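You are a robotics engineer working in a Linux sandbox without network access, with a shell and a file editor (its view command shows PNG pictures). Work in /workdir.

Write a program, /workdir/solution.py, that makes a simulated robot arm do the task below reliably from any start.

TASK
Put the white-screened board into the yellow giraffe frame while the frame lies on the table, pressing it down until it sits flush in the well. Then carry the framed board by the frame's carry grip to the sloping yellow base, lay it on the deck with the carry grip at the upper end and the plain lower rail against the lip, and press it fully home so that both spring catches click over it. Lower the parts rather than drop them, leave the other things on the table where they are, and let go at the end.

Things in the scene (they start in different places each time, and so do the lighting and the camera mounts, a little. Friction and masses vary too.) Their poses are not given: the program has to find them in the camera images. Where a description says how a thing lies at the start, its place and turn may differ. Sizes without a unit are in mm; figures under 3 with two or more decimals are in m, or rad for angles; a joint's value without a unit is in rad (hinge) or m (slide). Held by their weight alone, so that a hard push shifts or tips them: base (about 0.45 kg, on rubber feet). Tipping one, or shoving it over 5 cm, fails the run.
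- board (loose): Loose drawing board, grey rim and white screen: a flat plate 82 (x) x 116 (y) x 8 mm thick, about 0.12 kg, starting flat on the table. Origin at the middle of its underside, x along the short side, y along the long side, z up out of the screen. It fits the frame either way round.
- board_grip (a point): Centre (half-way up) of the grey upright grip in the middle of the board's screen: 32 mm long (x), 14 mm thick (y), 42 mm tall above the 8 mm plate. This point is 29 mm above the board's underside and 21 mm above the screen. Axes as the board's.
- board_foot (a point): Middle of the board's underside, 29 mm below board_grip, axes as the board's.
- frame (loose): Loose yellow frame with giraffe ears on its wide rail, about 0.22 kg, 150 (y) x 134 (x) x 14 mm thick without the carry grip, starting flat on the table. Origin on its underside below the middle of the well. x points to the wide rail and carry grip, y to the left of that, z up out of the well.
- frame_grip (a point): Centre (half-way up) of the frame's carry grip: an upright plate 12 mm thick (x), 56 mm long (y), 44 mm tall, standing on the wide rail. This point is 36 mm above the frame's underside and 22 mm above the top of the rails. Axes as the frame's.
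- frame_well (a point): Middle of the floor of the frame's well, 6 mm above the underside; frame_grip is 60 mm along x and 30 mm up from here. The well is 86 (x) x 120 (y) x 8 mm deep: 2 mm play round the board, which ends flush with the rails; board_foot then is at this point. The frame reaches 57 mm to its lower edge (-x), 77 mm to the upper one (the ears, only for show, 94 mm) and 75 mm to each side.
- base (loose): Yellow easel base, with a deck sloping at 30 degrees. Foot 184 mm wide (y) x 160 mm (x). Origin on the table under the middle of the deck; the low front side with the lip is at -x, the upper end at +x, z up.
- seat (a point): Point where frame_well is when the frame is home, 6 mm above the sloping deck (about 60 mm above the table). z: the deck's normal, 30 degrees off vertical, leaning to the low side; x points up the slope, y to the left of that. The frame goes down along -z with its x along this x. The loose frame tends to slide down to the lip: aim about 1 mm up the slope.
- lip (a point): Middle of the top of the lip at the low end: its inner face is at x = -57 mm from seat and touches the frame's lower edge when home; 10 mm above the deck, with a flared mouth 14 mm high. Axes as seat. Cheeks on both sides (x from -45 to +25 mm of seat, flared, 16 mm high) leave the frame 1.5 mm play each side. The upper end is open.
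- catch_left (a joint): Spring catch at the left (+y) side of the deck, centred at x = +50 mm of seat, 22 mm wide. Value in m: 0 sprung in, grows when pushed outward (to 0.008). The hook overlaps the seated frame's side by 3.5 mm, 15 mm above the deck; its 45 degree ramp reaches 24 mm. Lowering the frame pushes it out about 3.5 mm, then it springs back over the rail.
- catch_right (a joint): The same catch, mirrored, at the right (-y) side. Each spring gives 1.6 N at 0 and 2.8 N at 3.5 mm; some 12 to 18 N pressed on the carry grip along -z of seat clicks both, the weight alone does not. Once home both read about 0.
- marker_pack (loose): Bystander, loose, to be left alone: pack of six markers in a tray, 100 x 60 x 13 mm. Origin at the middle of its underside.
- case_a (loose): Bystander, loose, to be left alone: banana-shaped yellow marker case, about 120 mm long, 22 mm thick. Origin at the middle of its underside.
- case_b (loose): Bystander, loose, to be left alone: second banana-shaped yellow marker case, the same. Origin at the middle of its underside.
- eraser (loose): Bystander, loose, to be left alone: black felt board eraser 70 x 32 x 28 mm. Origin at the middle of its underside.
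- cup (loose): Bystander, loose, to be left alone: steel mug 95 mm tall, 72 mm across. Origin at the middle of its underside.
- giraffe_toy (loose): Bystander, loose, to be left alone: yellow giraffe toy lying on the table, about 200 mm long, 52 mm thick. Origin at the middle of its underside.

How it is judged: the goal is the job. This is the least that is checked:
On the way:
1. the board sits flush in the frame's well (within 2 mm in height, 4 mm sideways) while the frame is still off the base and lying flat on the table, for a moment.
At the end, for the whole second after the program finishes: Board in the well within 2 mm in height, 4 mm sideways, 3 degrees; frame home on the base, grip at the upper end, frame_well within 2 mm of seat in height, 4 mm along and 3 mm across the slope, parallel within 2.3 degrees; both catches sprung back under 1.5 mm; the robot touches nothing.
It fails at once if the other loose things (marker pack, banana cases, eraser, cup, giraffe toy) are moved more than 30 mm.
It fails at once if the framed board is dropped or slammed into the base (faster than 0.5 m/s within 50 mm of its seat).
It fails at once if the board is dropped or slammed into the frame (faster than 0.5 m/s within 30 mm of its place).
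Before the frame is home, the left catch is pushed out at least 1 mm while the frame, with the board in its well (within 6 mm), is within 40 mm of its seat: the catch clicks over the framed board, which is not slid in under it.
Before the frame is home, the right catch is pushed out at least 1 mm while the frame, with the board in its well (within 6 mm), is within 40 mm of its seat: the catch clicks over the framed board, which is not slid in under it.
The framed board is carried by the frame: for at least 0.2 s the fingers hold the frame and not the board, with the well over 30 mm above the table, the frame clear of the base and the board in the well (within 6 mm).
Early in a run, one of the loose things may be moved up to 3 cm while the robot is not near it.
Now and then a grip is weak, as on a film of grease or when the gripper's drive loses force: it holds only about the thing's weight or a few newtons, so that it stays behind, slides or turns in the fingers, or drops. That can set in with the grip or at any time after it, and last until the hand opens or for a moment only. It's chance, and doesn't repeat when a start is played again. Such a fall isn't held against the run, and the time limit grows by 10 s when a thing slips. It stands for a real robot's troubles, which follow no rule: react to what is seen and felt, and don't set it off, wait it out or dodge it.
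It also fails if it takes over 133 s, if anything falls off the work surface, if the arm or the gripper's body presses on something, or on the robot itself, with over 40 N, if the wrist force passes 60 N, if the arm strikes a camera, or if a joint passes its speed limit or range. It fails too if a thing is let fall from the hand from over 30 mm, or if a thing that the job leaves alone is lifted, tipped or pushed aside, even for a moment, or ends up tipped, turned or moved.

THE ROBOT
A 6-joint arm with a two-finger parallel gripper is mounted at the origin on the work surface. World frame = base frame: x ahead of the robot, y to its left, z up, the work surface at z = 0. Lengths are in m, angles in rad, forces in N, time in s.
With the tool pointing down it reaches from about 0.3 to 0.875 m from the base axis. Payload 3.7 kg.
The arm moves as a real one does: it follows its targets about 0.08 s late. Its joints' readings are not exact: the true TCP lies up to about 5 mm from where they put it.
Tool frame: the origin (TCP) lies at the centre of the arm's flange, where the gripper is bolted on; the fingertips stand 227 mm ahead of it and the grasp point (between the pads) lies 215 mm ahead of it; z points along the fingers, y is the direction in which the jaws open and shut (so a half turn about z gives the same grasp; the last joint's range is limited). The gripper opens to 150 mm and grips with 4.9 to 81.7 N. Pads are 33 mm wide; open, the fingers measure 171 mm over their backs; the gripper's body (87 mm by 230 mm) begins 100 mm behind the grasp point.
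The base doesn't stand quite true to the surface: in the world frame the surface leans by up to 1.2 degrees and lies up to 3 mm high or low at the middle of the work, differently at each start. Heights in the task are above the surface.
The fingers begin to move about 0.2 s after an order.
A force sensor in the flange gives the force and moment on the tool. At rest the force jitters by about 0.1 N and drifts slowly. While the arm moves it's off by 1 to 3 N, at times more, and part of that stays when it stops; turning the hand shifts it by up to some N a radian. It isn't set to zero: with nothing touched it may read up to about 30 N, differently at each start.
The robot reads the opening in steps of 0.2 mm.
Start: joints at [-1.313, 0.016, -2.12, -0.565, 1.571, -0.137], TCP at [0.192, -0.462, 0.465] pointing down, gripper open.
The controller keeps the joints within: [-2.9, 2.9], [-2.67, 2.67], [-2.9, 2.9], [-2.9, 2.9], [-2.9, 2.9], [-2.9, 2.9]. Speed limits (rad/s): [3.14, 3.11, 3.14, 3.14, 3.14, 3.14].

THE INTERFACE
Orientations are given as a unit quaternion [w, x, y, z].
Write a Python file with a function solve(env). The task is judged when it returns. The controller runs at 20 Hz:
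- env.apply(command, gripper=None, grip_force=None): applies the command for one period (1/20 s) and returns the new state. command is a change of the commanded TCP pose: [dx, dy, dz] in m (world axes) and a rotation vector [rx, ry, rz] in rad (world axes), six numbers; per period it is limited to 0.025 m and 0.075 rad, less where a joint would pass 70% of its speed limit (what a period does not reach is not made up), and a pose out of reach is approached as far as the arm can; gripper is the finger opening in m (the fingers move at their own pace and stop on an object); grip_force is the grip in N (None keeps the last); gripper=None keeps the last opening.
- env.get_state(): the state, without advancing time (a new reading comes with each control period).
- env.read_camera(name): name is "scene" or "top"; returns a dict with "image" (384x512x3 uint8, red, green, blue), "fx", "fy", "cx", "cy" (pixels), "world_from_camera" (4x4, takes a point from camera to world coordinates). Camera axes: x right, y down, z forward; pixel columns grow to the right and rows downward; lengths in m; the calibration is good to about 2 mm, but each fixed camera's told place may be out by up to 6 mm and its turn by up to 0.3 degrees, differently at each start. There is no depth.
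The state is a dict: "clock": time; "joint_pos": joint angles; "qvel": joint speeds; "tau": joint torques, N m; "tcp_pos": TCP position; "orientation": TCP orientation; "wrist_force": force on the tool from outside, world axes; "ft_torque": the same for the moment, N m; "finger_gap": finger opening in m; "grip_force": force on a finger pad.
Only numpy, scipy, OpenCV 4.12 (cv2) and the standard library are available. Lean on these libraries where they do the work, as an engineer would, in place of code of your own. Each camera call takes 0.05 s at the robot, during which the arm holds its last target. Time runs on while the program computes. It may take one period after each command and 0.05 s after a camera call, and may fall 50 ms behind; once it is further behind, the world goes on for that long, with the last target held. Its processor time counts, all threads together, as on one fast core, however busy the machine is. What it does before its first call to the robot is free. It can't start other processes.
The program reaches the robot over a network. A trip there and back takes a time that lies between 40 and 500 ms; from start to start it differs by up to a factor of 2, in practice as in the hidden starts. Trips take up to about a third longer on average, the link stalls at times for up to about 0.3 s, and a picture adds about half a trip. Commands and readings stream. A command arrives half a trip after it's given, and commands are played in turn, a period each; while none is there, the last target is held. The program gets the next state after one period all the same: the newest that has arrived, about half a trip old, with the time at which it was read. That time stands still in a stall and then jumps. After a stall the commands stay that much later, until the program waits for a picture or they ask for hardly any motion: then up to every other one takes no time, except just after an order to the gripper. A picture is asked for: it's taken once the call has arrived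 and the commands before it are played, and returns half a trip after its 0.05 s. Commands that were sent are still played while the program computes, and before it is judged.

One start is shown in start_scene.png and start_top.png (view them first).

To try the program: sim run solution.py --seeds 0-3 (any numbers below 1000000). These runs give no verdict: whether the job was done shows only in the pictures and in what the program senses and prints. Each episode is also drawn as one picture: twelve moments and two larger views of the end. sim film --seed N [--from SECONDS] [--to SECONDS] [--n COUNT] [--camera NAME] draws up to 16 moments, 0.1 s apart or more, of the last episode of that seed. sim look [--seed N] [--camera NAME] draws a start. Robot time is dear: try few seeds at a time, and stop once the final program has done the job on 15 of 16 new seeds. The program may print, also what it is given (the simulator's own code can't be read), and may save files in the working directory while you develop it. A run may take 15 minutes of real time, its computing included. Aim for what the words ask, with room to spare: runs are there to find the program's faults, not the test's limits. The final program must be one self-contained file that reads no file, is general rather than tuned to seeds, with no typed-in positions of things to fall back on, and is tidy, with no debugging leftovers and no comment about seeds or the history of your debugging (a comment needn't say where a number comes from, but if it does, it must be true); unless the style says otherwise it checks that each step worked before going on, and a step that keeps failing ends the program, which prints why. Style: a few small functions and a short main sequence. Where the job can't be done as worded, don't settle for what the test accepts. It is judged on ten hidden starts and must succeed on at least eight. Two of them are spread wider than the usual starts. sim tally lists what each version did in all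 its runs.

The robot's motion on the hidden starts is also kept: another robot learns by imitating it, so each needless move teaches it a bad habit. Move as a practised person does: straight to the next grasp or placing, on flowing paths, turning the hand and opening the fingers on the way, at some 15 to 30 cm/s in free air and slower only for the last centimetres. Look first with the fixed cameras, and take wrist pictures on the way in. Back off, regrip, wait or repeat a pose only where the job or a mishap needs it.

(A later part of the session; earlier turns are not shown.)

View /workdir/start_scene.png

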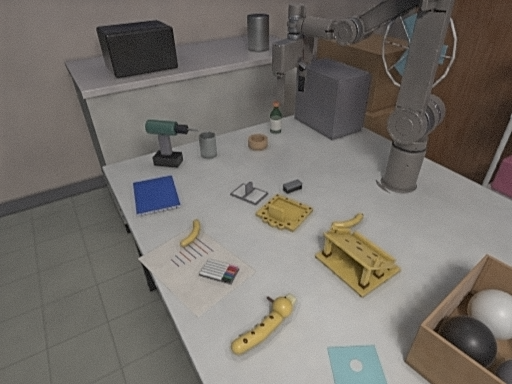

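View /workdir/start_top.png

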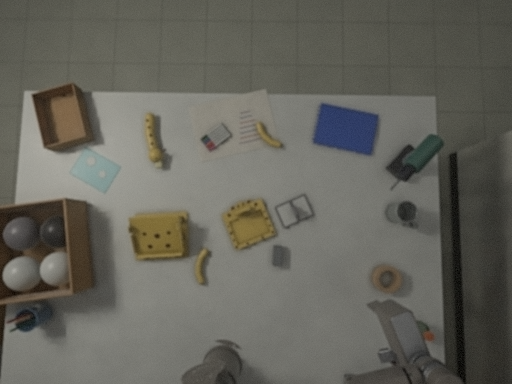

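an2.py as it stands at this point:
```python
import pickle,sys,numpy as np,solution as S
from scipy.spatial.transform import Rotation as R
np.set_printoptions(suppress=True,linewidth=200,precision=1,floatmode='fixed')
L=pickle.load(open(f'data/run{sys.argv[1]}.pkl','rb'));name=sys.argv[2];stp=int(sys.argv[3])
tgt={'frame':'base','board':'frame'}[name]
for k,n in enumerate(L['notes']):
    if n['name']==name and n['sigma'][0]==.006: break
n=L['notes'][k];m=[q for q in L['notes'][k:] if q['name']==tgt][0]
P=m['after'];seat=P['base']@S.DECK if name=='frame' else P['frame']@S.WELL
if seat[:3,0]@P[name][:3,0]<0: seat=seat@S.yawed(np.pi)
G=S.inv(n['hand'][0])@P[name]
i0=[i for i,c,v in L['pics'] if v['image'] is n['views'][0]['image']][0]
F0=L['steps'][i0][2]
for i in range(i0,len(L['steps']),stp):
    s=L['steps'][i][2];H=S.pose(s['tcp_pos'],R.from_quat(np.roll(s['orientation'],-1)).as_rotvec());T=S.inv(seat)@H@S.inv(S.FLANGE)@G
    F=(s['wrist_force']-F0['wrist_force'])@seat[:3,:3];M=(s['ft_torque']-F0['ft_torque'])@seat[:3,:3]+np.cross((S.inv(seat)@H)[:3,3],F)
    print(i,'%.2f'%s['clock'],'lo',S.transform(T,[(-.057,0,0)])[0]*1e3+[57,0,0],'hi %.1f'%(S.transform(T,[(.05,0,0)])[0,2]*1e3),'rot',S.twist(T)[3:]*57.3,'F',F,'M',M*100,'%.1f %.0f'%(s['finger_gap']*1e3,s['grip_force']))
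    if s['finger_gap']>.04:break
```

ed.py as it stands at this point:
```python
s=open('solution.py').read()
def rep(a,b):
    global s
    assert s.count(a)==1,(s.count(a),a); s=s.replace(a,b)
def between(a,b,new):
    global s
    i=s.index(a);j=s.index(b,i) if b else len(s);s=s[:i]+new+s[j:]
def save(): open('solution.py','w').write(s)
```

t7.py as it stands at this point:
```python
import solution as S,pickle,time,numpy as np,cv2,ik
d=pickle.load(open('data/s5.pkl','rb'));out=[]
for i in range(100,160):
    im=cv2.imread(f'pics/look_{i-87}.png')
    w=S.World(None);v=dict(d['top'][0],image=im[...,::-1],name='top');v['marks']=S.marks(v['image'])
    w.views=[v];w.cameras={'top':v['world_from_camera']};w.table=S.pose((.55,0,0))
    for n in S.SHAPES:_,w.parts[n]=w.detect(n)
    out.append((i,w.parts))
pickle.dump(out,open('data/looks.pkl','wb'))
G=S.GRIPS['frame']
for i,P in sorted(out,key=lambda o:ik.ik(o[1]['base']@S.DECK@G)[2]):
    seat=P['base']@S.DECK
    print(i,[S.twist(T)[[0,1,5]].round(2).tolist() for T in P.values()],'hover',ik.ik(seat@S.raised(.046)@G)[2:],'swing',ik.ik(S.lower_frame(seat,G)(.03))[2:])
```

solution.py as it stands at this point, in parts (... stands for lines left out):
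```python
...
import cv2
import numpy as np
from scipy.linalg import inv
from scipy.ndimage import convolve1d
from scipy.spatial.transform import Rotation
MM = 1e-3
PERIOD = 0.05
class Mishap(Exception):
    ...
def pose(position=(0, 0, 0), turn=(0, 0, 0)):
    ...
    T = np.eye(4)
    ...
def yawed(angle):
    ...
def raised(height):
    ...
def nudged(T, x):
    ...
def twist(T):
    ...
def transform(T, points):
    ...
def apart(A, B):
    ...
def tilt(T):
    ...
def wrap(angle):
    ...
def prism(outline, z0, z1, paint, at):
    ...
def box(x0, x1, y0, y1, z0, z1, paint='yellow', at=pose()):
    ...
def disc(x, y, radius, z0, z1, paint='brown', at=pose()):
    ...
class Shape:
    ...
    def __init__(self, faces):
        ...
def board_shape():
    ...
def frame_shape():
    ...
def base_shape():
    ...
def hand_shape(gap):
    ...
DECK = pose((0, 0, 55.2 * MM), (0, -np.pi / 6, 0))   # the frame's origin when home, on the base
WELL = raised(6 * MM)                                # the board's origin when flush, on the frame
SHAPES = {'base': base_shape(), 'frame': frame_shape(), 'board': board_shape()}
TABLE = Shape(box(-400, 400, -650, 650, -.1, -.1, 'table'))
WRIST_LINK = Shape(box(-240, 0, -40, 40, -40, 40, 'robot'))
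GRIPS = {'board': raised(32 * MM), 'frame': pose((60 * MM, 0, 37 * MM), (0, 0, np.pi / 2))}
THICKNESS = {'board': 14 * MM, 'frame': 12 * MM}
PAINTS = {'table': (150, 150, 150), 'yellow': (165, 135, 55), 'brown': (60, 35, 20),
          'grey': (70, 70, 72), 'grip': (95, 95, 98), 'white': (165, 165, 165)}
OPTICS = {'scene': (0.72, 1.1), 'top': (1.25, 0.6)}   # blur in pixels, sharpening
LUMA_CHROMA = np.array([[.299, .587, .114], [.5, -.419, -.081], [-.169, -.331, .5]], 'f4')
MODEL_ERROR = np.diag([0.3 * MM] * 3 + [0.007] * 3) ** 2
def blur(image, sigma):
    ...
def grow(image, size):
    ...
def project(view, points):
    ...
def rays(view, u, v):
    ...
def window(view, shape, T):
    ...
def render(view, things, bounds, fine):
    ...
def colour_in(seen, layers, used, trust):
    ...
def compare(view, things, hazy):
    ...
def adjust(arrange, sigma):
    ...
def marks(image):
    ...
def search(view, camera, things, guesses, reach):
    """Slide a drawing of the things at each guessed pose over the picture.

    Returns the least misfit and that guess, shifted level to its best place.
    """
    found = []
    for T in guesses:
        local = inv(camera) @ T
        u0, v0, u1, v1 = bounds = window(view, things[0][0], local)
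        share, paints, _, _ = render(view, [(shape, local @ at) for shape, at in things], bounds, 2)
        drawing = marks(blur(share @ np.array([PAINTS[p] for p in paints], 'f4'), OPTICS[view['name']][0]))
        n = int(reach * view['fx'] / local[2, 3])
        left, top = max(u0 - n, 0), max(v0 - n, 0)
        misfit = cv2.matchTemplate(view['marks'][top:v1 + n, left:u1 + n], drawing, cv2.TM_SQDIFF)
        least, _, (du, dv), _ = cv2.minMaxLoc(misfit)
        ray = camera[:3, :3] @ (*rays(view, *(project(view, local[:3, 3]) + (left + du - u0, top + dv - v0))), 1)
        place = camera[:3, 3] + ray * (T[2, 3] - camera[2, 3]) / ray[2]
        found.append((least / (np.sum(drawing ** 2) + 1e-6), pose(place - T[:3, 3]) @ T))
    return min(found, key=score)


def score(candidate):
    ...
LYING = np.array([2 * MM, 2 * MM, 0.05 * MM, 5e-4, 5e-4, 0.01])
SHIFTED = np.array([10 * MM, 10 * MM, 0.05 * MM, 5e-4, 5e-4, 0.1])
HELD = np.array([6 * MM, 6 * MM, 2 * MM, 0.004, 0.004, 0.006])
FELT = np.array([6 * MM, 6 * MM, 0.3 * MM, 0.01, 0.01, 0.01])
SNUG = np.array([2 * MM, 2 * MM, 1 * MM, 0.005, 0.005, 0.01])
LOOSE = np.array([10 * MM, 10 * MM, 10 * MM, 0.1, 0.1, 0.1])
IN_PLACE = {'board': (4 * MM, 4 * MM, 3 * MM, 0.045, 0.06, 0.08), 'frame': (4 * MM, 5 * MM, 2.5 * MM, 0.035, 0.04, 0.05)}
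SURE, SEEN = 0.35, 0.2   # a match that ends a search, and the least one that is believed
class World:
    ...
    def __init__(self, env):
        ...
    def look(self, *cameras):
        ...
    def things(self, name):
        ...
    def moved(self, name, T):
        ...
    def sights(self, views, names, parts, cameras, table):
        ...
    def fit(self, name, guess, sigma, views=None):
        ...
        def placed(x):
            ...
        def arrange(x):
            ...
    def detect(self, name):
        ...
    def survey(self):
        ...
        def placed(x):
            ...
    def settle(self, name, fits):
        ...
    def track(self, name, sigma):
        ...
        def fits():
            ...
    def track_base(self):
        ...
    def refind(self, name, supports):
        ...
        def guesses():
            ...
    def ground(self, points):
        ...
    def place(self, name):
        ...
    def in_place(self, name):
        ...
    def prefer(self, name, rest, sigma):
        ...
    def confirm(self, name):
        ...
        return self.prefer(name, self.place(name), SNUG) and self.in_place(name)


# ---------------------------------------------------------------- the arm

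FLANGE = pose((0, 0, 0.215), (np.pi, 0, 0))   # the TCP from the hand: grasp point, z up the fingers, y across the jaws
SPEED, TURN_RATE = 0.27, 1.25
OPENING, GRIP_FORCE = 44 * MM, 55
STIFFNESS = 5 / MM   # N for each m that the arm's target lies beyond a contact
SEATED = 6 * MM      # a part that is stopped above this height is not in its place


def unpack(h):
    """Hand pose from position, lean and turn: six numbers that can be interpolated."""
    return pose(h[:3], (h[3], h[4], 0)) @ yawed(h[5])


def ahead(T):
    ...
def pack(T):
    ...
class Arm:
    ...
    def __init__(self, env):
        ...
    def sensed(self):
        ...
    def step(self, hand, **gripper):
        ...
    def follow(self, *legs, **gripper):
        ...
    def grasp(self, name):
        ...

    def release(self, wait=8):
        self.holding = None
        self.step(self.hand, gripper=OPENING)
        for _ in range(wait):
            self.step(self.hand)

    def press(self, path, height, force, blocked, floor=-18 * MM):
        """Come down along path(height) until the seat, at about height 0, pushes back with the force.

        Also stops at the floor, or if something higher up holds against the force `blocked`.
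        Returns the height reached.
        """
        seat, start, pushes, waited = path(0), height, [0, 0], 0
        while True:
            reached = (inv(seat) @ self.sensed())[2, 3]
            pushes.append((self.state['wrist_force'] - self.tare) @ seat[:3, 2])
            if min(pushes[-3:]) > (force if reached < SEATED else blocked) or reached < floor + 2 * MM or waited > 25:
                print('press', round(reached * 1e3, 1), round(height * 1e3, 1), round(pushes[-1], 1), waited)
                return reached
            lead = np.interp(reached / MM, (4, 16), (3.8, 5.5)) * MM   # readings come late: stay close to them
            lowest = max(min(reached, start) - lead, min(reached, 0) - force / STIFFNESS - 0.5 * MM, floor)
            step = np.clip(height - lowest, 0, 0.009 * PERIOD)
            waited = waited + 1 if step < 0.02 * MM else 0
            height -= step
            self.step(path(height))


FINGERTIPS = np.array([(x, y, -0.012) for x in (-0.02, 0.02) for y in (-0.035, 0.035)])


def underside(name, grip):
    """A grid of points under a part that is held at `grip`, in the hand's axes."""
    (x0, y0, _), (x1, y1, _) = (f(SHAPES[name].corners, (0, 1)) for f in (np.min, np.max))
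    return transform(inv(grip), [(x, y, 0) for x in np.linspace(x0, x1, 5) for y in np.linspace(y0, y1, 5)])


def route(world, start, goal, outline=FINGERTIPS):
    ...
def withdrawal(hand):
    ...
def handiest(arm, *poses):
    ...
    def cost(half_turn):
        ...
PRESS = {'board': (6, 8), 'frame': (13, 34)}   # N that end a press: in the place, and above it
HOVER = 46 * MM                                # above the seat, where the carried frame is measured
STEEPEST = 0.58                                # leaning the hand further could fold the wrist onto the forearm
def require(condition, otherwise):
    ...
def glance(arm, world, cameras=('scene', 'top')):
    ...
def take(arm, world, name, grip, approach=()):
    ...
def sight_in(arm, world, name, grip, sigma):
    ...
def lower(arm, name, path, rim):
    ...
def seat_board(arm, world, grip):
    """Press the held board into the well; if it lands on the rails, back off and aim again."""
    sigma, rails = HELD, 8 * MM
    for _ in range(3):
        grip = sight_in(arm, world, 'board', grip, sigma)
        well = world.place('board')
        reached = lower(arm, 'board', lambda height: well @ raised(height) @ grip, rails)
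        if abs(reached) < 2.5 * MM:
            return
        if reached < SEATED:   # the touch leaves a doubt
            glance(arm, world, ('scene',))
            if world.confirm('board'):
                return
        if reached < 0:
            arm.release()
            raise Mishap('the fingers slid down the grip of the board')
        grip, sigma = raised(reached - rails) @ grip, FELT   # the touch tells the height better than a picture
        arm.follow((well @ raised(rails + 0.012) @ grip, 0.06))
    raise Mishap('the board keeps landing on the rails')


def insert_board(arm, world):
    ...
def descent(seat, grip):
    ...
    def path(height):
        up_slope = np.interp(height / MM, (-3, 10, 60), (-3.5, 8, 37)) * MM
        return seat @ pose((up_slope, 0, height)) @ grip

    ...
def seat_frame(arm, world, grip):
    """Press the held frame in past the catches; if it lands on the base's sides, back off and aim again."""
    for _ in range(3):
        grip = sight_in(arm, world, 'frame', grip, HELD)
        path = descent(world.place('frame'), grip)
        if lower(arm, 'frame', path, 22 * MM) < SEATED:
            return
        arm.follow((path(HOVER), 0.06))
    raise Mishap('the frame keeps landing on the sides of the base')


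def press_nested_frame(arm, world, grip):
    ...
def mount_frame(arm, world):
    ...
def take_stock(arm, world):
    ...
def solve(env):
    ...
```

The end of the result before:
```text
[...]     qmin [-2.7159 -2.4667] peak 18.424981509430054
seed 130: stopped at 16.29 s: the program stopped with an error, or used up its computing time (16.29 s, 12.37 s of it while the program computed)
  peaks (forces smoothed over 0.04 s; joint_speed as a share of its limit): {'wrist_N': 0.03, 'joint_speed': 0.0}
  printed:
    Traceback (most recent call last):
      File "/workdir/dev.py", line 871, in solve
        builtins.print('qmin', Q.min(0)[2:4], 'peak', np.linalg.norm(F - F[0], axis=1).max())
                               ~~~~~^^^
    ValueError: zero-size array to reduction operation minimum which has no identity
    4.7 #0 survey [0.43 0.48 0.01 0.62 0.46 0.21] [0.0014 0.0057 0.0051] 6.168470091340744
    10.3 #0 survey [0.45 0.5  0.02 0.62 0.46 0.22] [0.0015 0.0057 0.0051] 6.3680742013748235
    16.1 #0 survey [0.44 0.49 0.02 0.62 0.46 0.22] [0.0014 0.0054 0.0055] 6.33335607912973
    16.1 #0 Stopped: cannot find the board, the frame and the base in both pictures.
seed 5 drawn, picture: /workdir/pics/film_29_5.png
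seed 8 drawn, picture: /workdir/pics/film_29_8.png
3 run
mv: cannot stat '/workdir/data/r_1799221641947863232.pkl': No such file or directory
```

```bash
cd /workdir && export OMP_NUM_THREADS=1 OPENBLAS_NUM_THREADS=1; python3 an2.py 5 frame 4; python3 an2.py 8 frame 4; sim look --seed 130 --camera top;  sim look --seed 130 --camera scene
```

View /workdir/pics/film_29_8.png

```text
323 21.45 lo [32.9  1.1 47.7] hi 47.9 rot [-0.0 -0.1 -0.3] F [0.0 0.0 0.0] M [0.0 0.0 0.0] 11.9 55
327 21.96 lo [32.9  1.1 47.7] hi 47.9 rot [-0.0 -0.1 -0.3] F [0.0 0.0 0.1] M [-1.6 -2.1  0.5] 11.9 55
331 22.18 lo [32.9  1.1 47.7] hi 47.9 rot [-0.0 -0.1 -0.3] F [-0.2  0.2  0.1] M [-7.2 -8.1  0.8] 11.9 55
335 22.39 lo [31.5  1.2 45.4] hi 45.8 rot [-0.0 -0.2 -0.2] F [0.5 0.3 0.7] M [-10.5   3.8   3.8] 11.9 55
339 22.58 lo [22.0  0.9 34.1] hi 34.1 rot [ 0.1  0.0 -0.0] F [-0.8  0.2  0.3] M [ -4.3 -19.5  -2.3] 11.9 55
343 22.78 lo [16.5  0.3 26.5] hi 26.2 rot [0.1 0.2 0.0] F [-0.6  0.9  0.0] M [-21.7 -14.8   5.7] 11.9 55
347 22.97 lo [17.4  0.2 26.5] hi 26.6 rot [ 0.1 -0.0 -0.0] F [-0.7  0.8  0.2] M [-18.3 -20.1   0.7] 11.9 55
351 23.18 lo [16.3  0.1 24.7] hi 24.8 rot [ 0.1 -0.0 -0.0] F [-0.8  0.3 -0.0] M [ -9.2 -21.6   0.1] 11.9 55
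355 23.38 lo [15.0  0.1 22.7] hi 22.7 rot [ 0.1  0.0 -0.0] F [-0.5  0.4  0.8] M [ -8.7 -17.3   1.0] 11.9 55
359 23.58 lo [13.9  0.1 21.0] hi 21.0 rot [ 0.1  0.0 -0.0] F [-0.8  0.3  1.4] M [ -5.7 -30.4   1.0] 11.9 55
363 23.78 lo [14.0  0.0 19.7] hi 20.0 rot [ 0.1 -0.1  0.0] F [-0.3  0.0  7.1] M [ -0.7 -54.6  -1.4] 11.9 55
367 23.98 lo [13.0 -0.0 17.8] hi 18.1 rot [ 0.1 -0.1  0.0] F [0.3 0.1 8.8] M [ -2.7 -68.9   0.0] 11.9 55
371 24.17 lo [12.9 -0.0 16.6] hi 17.2 rot [ 0.1 -0.3  0.0] F [-1.3 -0.0 20.4] M [  16.5 -121.5   -6.6] 11.9 55
375 24.37 lo [12.6 -0.5 15.5] hi 16.2 rot [-0.0 -0.3  0.0] F [ 2.6  1.0 14.6] M [-96.7 -93.6  28.2] 11.9 55
379 24.58 lo [ 8.8 -0.1 12.2] hi 12.1 rot [ 0.1  0.1 -0.0] F [-0.3  0.6  0.9] M [ -5.0 -31.9   3.0] 11.9 55
383 24.79 lo [ 8.7 -0.1 11.8] hi 11.7 rot [ 0.1  0.0 -0.0] F [-1.4  0.6  1.3] M [ -4.9 -25.1   3.3] 11.9 55
387 24.98 lo [ 8.3 -0.1 10.7] hi 10.8 rot [ 0.1 -0.0 -0.0] F [0.1 0.7 1.2] M [ -6.8 -26.8   4.1] 11.9 55
391 25.18 lo [ 7.1 -0.1  8.7] hi 8.8 rot [ 0.1 -0.1 -0.0] F [1.0 0.7 0.9] M [-3.8 -5.0  4.8] 11.9 55
395 25.38 lo [ 5.3 -0.1  7.1] hi 7.2 rot [ 0.1 -0.0 -0.0] F [0.5 0.7 0.9] M [-13.8 -19.5   4.0] 11.9 55
399 25.58 lo [4.2 0.0 5.9] hi 6.0 rot [ 0.1 -0.0 -0.0] F [0.4 0.7 1.6] M [-16.2 -25.1   4.3] 11.9 55
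403 25.77 lo [2.5 0.1 4.2] hi 4.2 rot [ 0.1 -0.0 -0.0] F [0.7 0.3 1.9] M [ -5.9 -17.1   0.6] 11.9 55
407 25.98 lo [1.8 0.1 3.2] hi 3.3 rot [ 0.1 -0.0 -0.0] F [1.4 0.6 2.4] M [-12.8 -20.3  12.4] 11.9 55
411 26.15 lo [1.7 0.1 2.3] hi 2.6 rot [ 0.1 -0.2  0.0] F [5.0 0.9 3.5] M [-17.8 -26.5  30.3] 11.9 55
415 26.38 lo [1.0 0.1 0.8] hi 1.3 rot [ 0.1 -0.3  0.0] F [ 9.1 -0.2  6.6] M [2.1 6.2 2.8] 11.9 55
419 26.58 lo [1.1 0.0 0.4] hi 1.1 rot [ 0.1 -0.4  0.0] F [ 8.0 -0.1 11.3] M [4.6 2.3 3.1] 11.9 55
423 26.77 lo [ 1.2  0.0 -0.0] hi 1.0 rot [ 0.1 -0.5  0.0] F [ 6.4  0.1 22.4] M [  1.1 -47.5  -2.2] 11.9 55
427 26.99 lo [ 1.4  0.0 -0.3] hi 0.9 rot [ 0.1 -0.7  0.0] F [ 5.8  0.4 28.6] M [ -5.2 -71.6  -2.8] 11.9 55
431 27.15 lo [ 1.4  0.0 -0.4] hi 0.9 rot [ 0.1 -0.7  0.0] F [ 5.9  0.6 28.6] M [ -9.5 -68.4  -1.9] 11.9 55
435 27.36 lo [ 0.1  0.0 -0.8] hi 0.1 rot [ 0.1 -0.5  0.0] F [1.9 1.9 3.4] M [-41.0  -7.9   6.6] 14.7 0
439 27.58 lo [-3.7  0.2 -2.3] hi -2.3 rot [ 0.1  0.0 -0.0] F [0.9 0.5 2.4] M [ -9.7 -16.8   0.4] 42.8 0
359 25.85 lo [33.4  1.3 41.8] hi 42.1 rot [-0.1 -0.2 -0.2] F [0.0 0.0 0.0] M [0.0 0.0 0.0] 11.9 55
363 26.88 lo [33.5  1.3 41.8] hi 42.1 rot [-0.1 -0.2 -0.2] F [-0.0 -0.1  0.1] M [ 1.5 -1.2 -0.6] 11.9 55
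367 27.09 lo [33.4  1.3 41.8] hi 42.1 rot [-0.1 -0.2 -0.2] F [-0.0 -0.1  0.1] M [ 2.6  0.3 -0.6] 11.9 55
371 27.27 lo [33.5  1.3 41.8] hi 42.1 rot [-0.1 -0.2 -0.2] F [0.1 0.0 0.1] M [-1.0  5.2  1.4] 11.9 55
375 27.48 lo [33.0  1.2 40.6] hi 41.3 rot [-0.1 -0.4 -0.3] F [1.1 0.3 0.9] M [-7.7 17.2  2.6] 11.9 55
379 27.68 lo [22.6  0.2 32.7] hi 32.8 rot [-0.1 -0.1 -0.2] F [0.2 0.3 1.0] M [-7.8  3.9  0.5] 11.9 55
383 27.89 lo [16.9 -0.1 26.2] hi 26.0 rot [-0.1  0.1 -0.2] F [-0.1 -0.2  0.6] M [ 5.7 -5.5 -2.7] 11.9 55
387 28.07 lo [17.9 -0.1 26.3] hi 26.5 rot [-0.1 -0.1 -0.2] F [0.2 0.1 1.0] M [-4.1 -2.9  1.3] 11.9 55
391 28.26 lo [16.5 -0.1 24.5] hi 24.6 rot [-0.1 -0.0 -0.2] F [-0.1  0.2  0.8] M [-4.2 -8.2  2.3] 11.9 55
395 28.48 lo [15.0 -0.1 22.3] hi 22.3 rot [-0.1  0.0 -0.1] F [ 0.2 -0.4  0.7] M [10.5  1.3 -3.1] 11.9 55
399 28.69 lo [14.1  0.1 20.9] hi 20.8 rot [-0.1  0.0 -0.1] F [0.3 1.7 3.2] M [-19.6 -19.4  11.7] 11.9 55
403 28.89 lo [14.0  0.2 20.1] hi 20.3 rot [-0.1 -0.1 -0.1] F [0.6 1.6 3.9] M [-11.3 -14.3  11.2] 11.9 55
407 29.08 lo [12.6  0.2 18.3] hi 18.3 rot [-0.1 -0.0 -0.1] F [0.7 2.3 4.6] M [-20.9 -19.4  12.7] 11.9 55
411 29.28 lo [11.9 -0.1 16.9] hi 17.0 rot [-0.1 -0.0 -0.1] F [1.0 0.9 8.0] M [ -3.5 -31.7   3.7] 11.9 55
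415 29.49 lo [11.2 -0.1 15.9] hi 15.9 rot [-0.1 -0.0 -0.1] F [ 1.2  0.9 10.4] M [ 11.7 -47.1   1.4] 11.9 55
419 29.68 lo [10.9 -0.3 14.8] hi 15.1 rot [-0.2 -0.1 -0.1] F [ 2.2  0.9 11.9] M [-52.3 -59.4  18.1] 11.9 55
423 29.86 lo [ 8.4 -0.2 12.4] hi 12.1 rot [-0.2  0.1 -0.1] F [0.4 0.5 1.5] M [ 24.2 -10.9   4.4] 11.9 55
427 30.09 lo [ 8.1 -0.2 11.0] hi 10.9 rot [-0.1  0.1 -0.1] F [0.5 0.8 2.3] M [ 15.3 -12.9   4.0] 11.9 55
431 30.26 lo [ 7.9 -0.1 10.6] hi 10.5 rot [-0.1  0.0 -0.1] F [0.1 1.0 2.1] M [11.3 -5.2  6.4] 11.9 55
435 30.48 lo [ 7.6 -0.1  9.2] hi 9.4 rot [-0.1 -0.1 -0.1] F [2.3 2.1 6.0] M [-28.0  14.9  16.0] 11.9 55
439 30.68 lo [7.4 0.0 7.7] hi 8.3 rot [-0.1 -0.3 -0.1] F [ 5.1  5.3 15.8] M [-101.4   21.2   37.1] 11.9 55
443 30.89 lo [6.9 0.3 6.6] hi 7.3 rot [-0.1 -0.4 -0.1] F [ 5.4  6.2 17.2] M [-99.4   9.1  42.0] 11.9 55
447 31.05 lo [7.0 0.4 6.4] hi 7.3 rot [-0.0 -0.5 -0.2] F [ 5.8  6.6 17.2] M [-105.6    5.1   44.8] 11.9 55
451 31.28 lo [5.9 0.8 5.1] hi 5.9 rot [ 0.0 -0.5 -0.2] F [ 5.7  8.2 17.3] M [-97.7  -6.3  44.6] 11.9 55
455 31.47 lo [5.2 0.9 4.2] hi 5.1 rot [ 0.1 -0.5 -0.2] F [ 5.7  8.3 17.1] M [-92.9  -5.5  40.9] 11.9 55
459 31.65 lo [4.9 1.0 4.0] hi 4.8 rot [ 0.1 -0.5 -0.2] F [ 6.0  8.5 17.5] M [-99.4  -2.2  41.9] 11.9 55
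463 31.89 lo [4.3 0.7 3.2] hi 4.0 rot [ 0.0 -0.5 -0.2] F [ 4.9  7.1 16.6] M [-103.9   -5.2   51.5] 11.9 55
467 32.08 lo [ 1.6 -0.3  2.2] hi 2.4 rot [-0.2 -0.1 -0.2] F [ 2.5 -0.3  3.4] M [ 6.1  5.3 -2.2] 15.6 0
471 32.24 lo [ 1.4 -0.3  2.3] hi 2.4 rot [-0.2 -0.1 -0.2] F [ 2.6 -0.1  3.9] M [ 1.9  6.9 -0.4] 39.6 0
475 32.49 lo [ 0.2 -0.4  3.7] hi 3.5 rot [-0.2  0.1 -0.2] F [ 1.0 -0.5  3.4] M [ 13.2 -29.8  -1.0] 43.9 0
picture: /workdir/pics/look_74.png
picture: /workdir/pics/look_75.png
```

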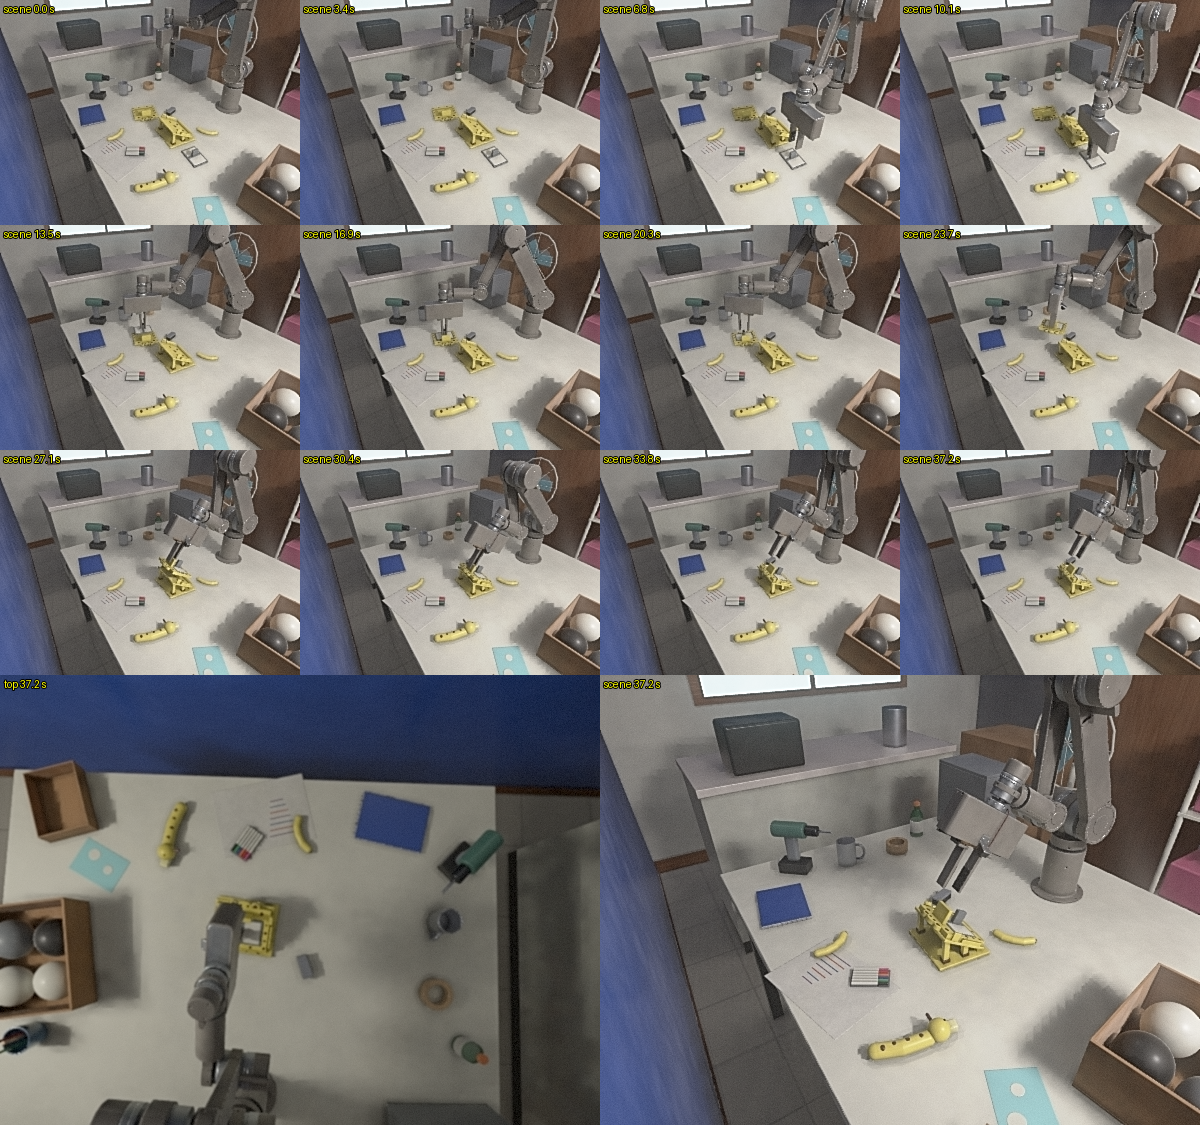

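```bash
cd /workdir && python3 -c "
import cv2,numpy as np
a=cv2.imread('pics/look_74.png');b=cv2.imread('pics/look_75.png')
cv2.imwrite('z.png',cv2.resize(np.hstack([a,b]),None,fx=1.8,fy=1.8,interpolation=cv2.INTER_CUBIC))"
```

View /workdir/z.png

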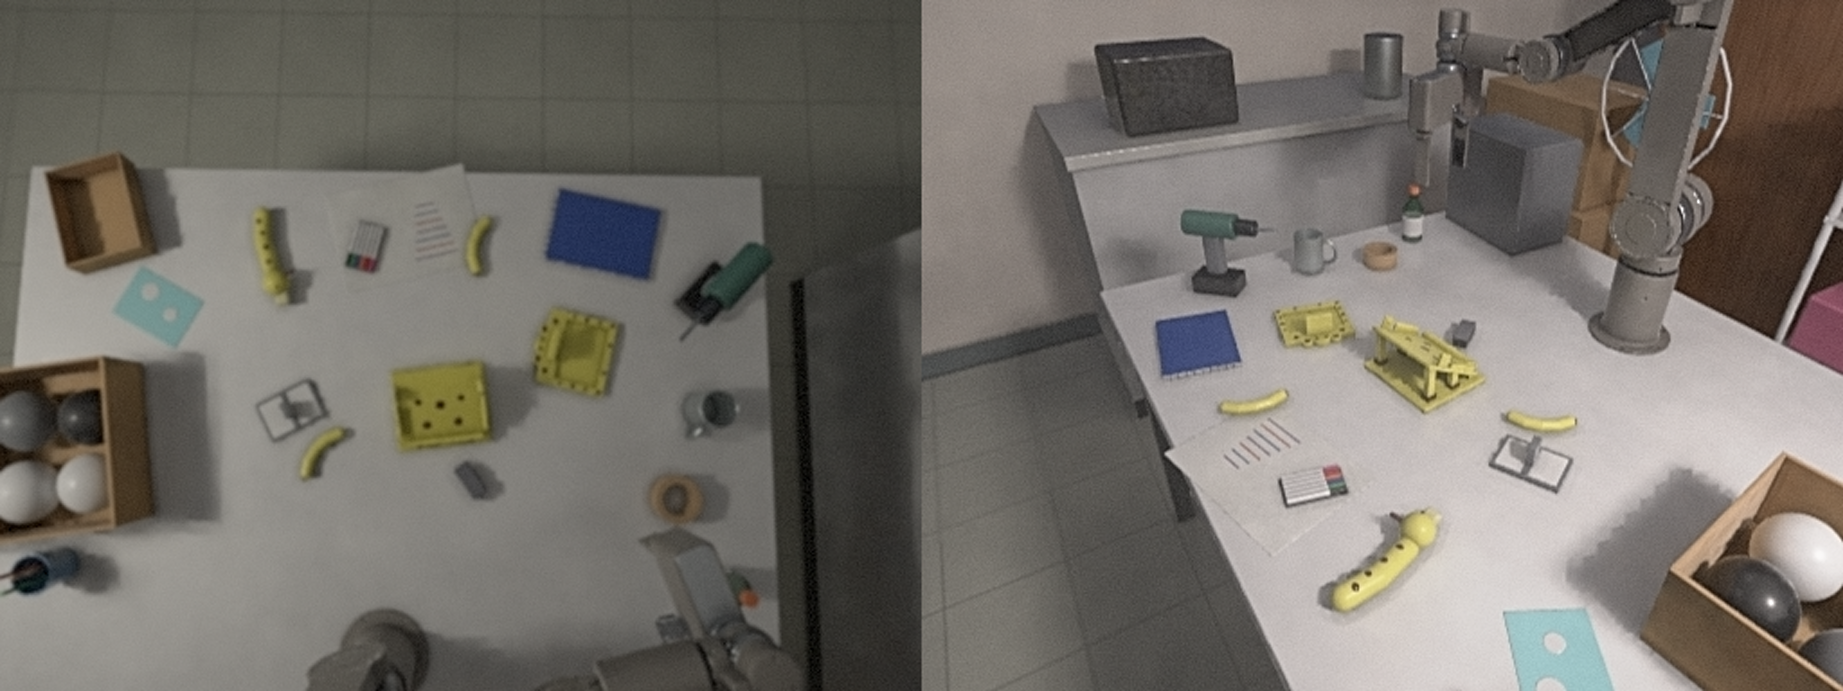

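```bash
cd /workdir && export OMP_NUM_THREADS=1 OPENBLAS_NUM_THREADS=1; python3 - <<'E'
from ed import *
rep('''        misfit = cv2.matchTemplate(view['marks'][top:v1 + n, left:u1 + n], drawing, cv2.TM_SQDIFF)
''','''        outline = grow((share[..., 0] < 1).astype('f4'), 5)
        misfit = cv2.matchTemplate(view['marks'][top:v1 + n, left:u1 + n], drawing, cv2.TM_SQDIFF, mask=outline)
''')
between("    def press(self","FINGERTIPS =",'''    def press(self, path, height, force, blocked, floor=-18 * MM):
        """Come down along path(height) until the seat, at about height 0, pushes back with the force.

        On the way the hand gives way sideways to whatever guides the part. It also stops at the floor,
        or if something higher up holds against the force `blocked`. Returns the height reached.
        """
        seat, start, pushes, aside, waited = path(0), height, [0, 0], 0, 0
        while True:
            reached = (inv(seat) @ self.sensed())[2, 3]
            sideways, _, push = (self.state['wrist_force'] - self.tare) @ seat[:3, :3]
            pushes.append(push)
            if min(pushes[-3:]) > (force if reached < SEATED else blocked) or reached < floor + 2 * MM or waited > 35:
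                print('press', round(reached * 1e3, 1), round(height * 1e3, 1), round(pushes[-1], 1), waited, round(aside * 1e3, 1))
                return reached
            lead = np.interp(reached / MM, (4, 16), (3.8, 5.5)) * MM   # readings come late: stay close to them
            lowest = max(min(reached, start) - lead, min(reached, 0) - force / STIFFNESS - 0.5 * MM, floor)
            step = np.clip(height - lowest, 0, 0.009 * PERIOD)
            if reached > SEATED and push > 3:
                aside = np.clip(aside + np.clip(sideways, -3, 3) * GIVE * PERIOD, -4 * MM, 4 * MM)
                step *= abs(sideways) < 3
            waited = waited + 1 if step < 0.02 * MM else 0
            height -= step
            self.step(path(height) @ pose((aside, 0, 0)))


''')
rep('''SEATED = 6 * MM      # a part that is stopped above this height is not in its place
''','''GIVE = 0.8 * MM      # sideways speed for each N of sideways force
SEATED = 4 * MM      # below this height a push comes from the seat itself
''')
rep("OPENING, GRIP_FORCE = 44 * MM, 55","OPENING, GRIP_FORCE = 44 * MM, 75")
rep("if reached < SEATED:   # the touch","if reached < 6 * MM:   # the touch")
rep("22 * MM) < SEATED:","22 * MM) < 7 * MM:")
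rep("(-3, 10, 60), (-3.5, 8, 37)","(-3, 10, 60), (-2, 9, 38)")
save()
E
cat > t7.py <<'E'
import solution as S,pickle,time,numpy as np,cv2,sys
d=pickle.load(open('data/s5.pkl','rb'));old=dict(pickle.load(open('data/looks.pkl','rb')));out=[]
for i in range(100,160):
    im=cv2.imread(f'pics/look_{i-87}.png')
    w=S.World(None);v=dict(d['top'][0],image=im[...,::-1],name='top');v['marks']=S.marks(v['image'])
    w.views=[v];w.cameras={'top':v['world_from_camera']};w.table=S.pose((.55,0,0))
    t=time.time();m=[]
    for n in S.SHAPES:a,w.parts[n]=w.detect(n);m.append(round(float(a),2))
    print(i,round(time.time()-t,2),m,[round(S.apart(old[i][n],w.parts[n])*1e3) for n in S.SHAPES])
E
python3 t7.py
```

```text
100 1.22 [0.68, 0.46, 0.57] [0, 0, 0]
101 1.15 [0.58, 0.4, 0.65] [0, 0, 0]
102 1.09 [0.56, 0.44, 0.65] [0, 0, 0]
103 1.16 [0.54, 0.45, 0.55] [0, 0, 0]
104 1.47 [0.68, 0.46, 0.62] [0, 0, 0]
105 1.48 [0.66, 0.48, 0.68] [0, 0, 0]
106 1.16 [0.49, 0.47, 0.65] [0, 0, 0]
107 1.23 [0.59, 0.41, 0.6] [0, 0, 0]
108 1.08 [0.58, 0.43, 0.48] [0, 0, 0]
109 1.1 [0.61, 0.43, 0.7] [0, 0, 0]
110 1.81 [0.67, 0.44, 0.62] [0, 0, 0]
111 1.15 [0.6, 0.38, 0.73] [0, 0, 0]
112 1.1 [0.58, 0.43, 0.58] [0, 0, 0]
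113 1.21 [0.46, 0.43, 0.7] [0, 0, 0]
114 1.18 [0.48, 0.41, 0.6] [0, 0, 0]
115 1.09 [0.51, 0.44, 0.56] [0, 0, 0]
116 1.07 [0.49, 0.43, 0.58] [0, 0, 0]
117 1.02 [0.65, 0.45, 0.72] [0, 0, 0]
118 1.05 [0.53, 0.43, 0.61] [0, 0, 0]
119 1.07 [0.61, 0.41, 0.61] [0, 0, 0]
120 1.09 [0.66, 0.45, 0.62] [0, 0, 0]
121 1.03 [0.6, 0.46, 0.66] [0, 0, 0]
122 1.14 [0.6, 0.42, 0.61] [0, 0, 0]
123 1.42 [0.6, 0.45, 0.62] [0, 0, 0]
124 1.04 [0.65, 0.48, 0.58] [0, 0, 0]
125 0.99 [0.59, 0.52, 0.62] [0, 0, 0]
126 1.04 [0.65, 0.42, 0.61] [0, 0, 0]
127 1.06 [0.52, 0.48, 0.61] [0, 0, 0]
128 1.02 [0.61, 0.43, 0.64] [0, 0, 0]
129 1.38 [0.59, 0.43, 0.74] [0, 0, 0]
130 1.04 [0.58, 0.44, 0.6] [0, 0, 679]
131 1.44 [0.47, 0.45, 0.55] [0, 0, 0]
132 1.09 [0.47, 0.47, 0.67] [0, 0, 0]
133 2.94 [0.56, 0.25, 0.64] [0, 0, 0]
134 1.29 [0.54, 0.46, 0.57] [0, 0, 0]
135 1.29 [0.4, 0.45, 0.66] [0, 0, 0]
136 1.07 [0.67, 0.47, 0.57] [0, 0, 0]
137 1.18 [0.55, 0.47, 0.62] [0, 0, 0]
138 1.37 [0.54, 0.4, 0.63] [0, 0, 0]
139 1.5 [0.62, 0.45, 0.57] [0, 0, 0]
140 1.37 [0.61, 0.45, 0.51] [0, 0, 0]
141 1.71 [0.6, 0.39, 0.68] [0, 0, 0]
142 1.42 [0.55, 0.38, 0.58] [0, 0, 0]
143 1.56 [0.58, 0.41, 0.64] [0, 0, 0]
144 1.48 [0.46, 0.48, 0.71] [0, 0, 0]
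145 1.15 [0.5, 0.49, 0.59] [0, 0, 0]
146 1.29 [0.48, 0.41, 0.52] [0, 0, 0]
147 1.2 [0.59, 0.44, 0.69] [0, 0, 0]
148 1.13 [0.49, 0.43, 0.62] [0, 0, 0]
149 1.7 [0.57, 0.45, 0.58] [0, 0, 0]
150 1.43 [0.67, 0.48, 0.63] [0, 0, 0]
151 1.32 [0.61, 0.41, 0.72] [0, 0, 0]
152 1.19 [0.62, 0.48, 0.62] [0, 0, 0]
153 1.05 [0.58, 0.5, 0.62] [0, 0, 0]
154 1.1 [0.59, 0.47, 0.63] [0, 0, 0]
155 1.04 [0.53, 0.46, 0.66] [0, 0, 0]
156 1.13 [0.55, 0.49, 0.62] [0, 0, 0]
157 4.53 [0.14, 0.46, 0.71] [29, 0, 0]
158 1.24 [0.59, 0.44, 0.74] [0, 0, 0]
159 1.96 [0.53, 0.38, 0.6] [0, 0, 0]
```

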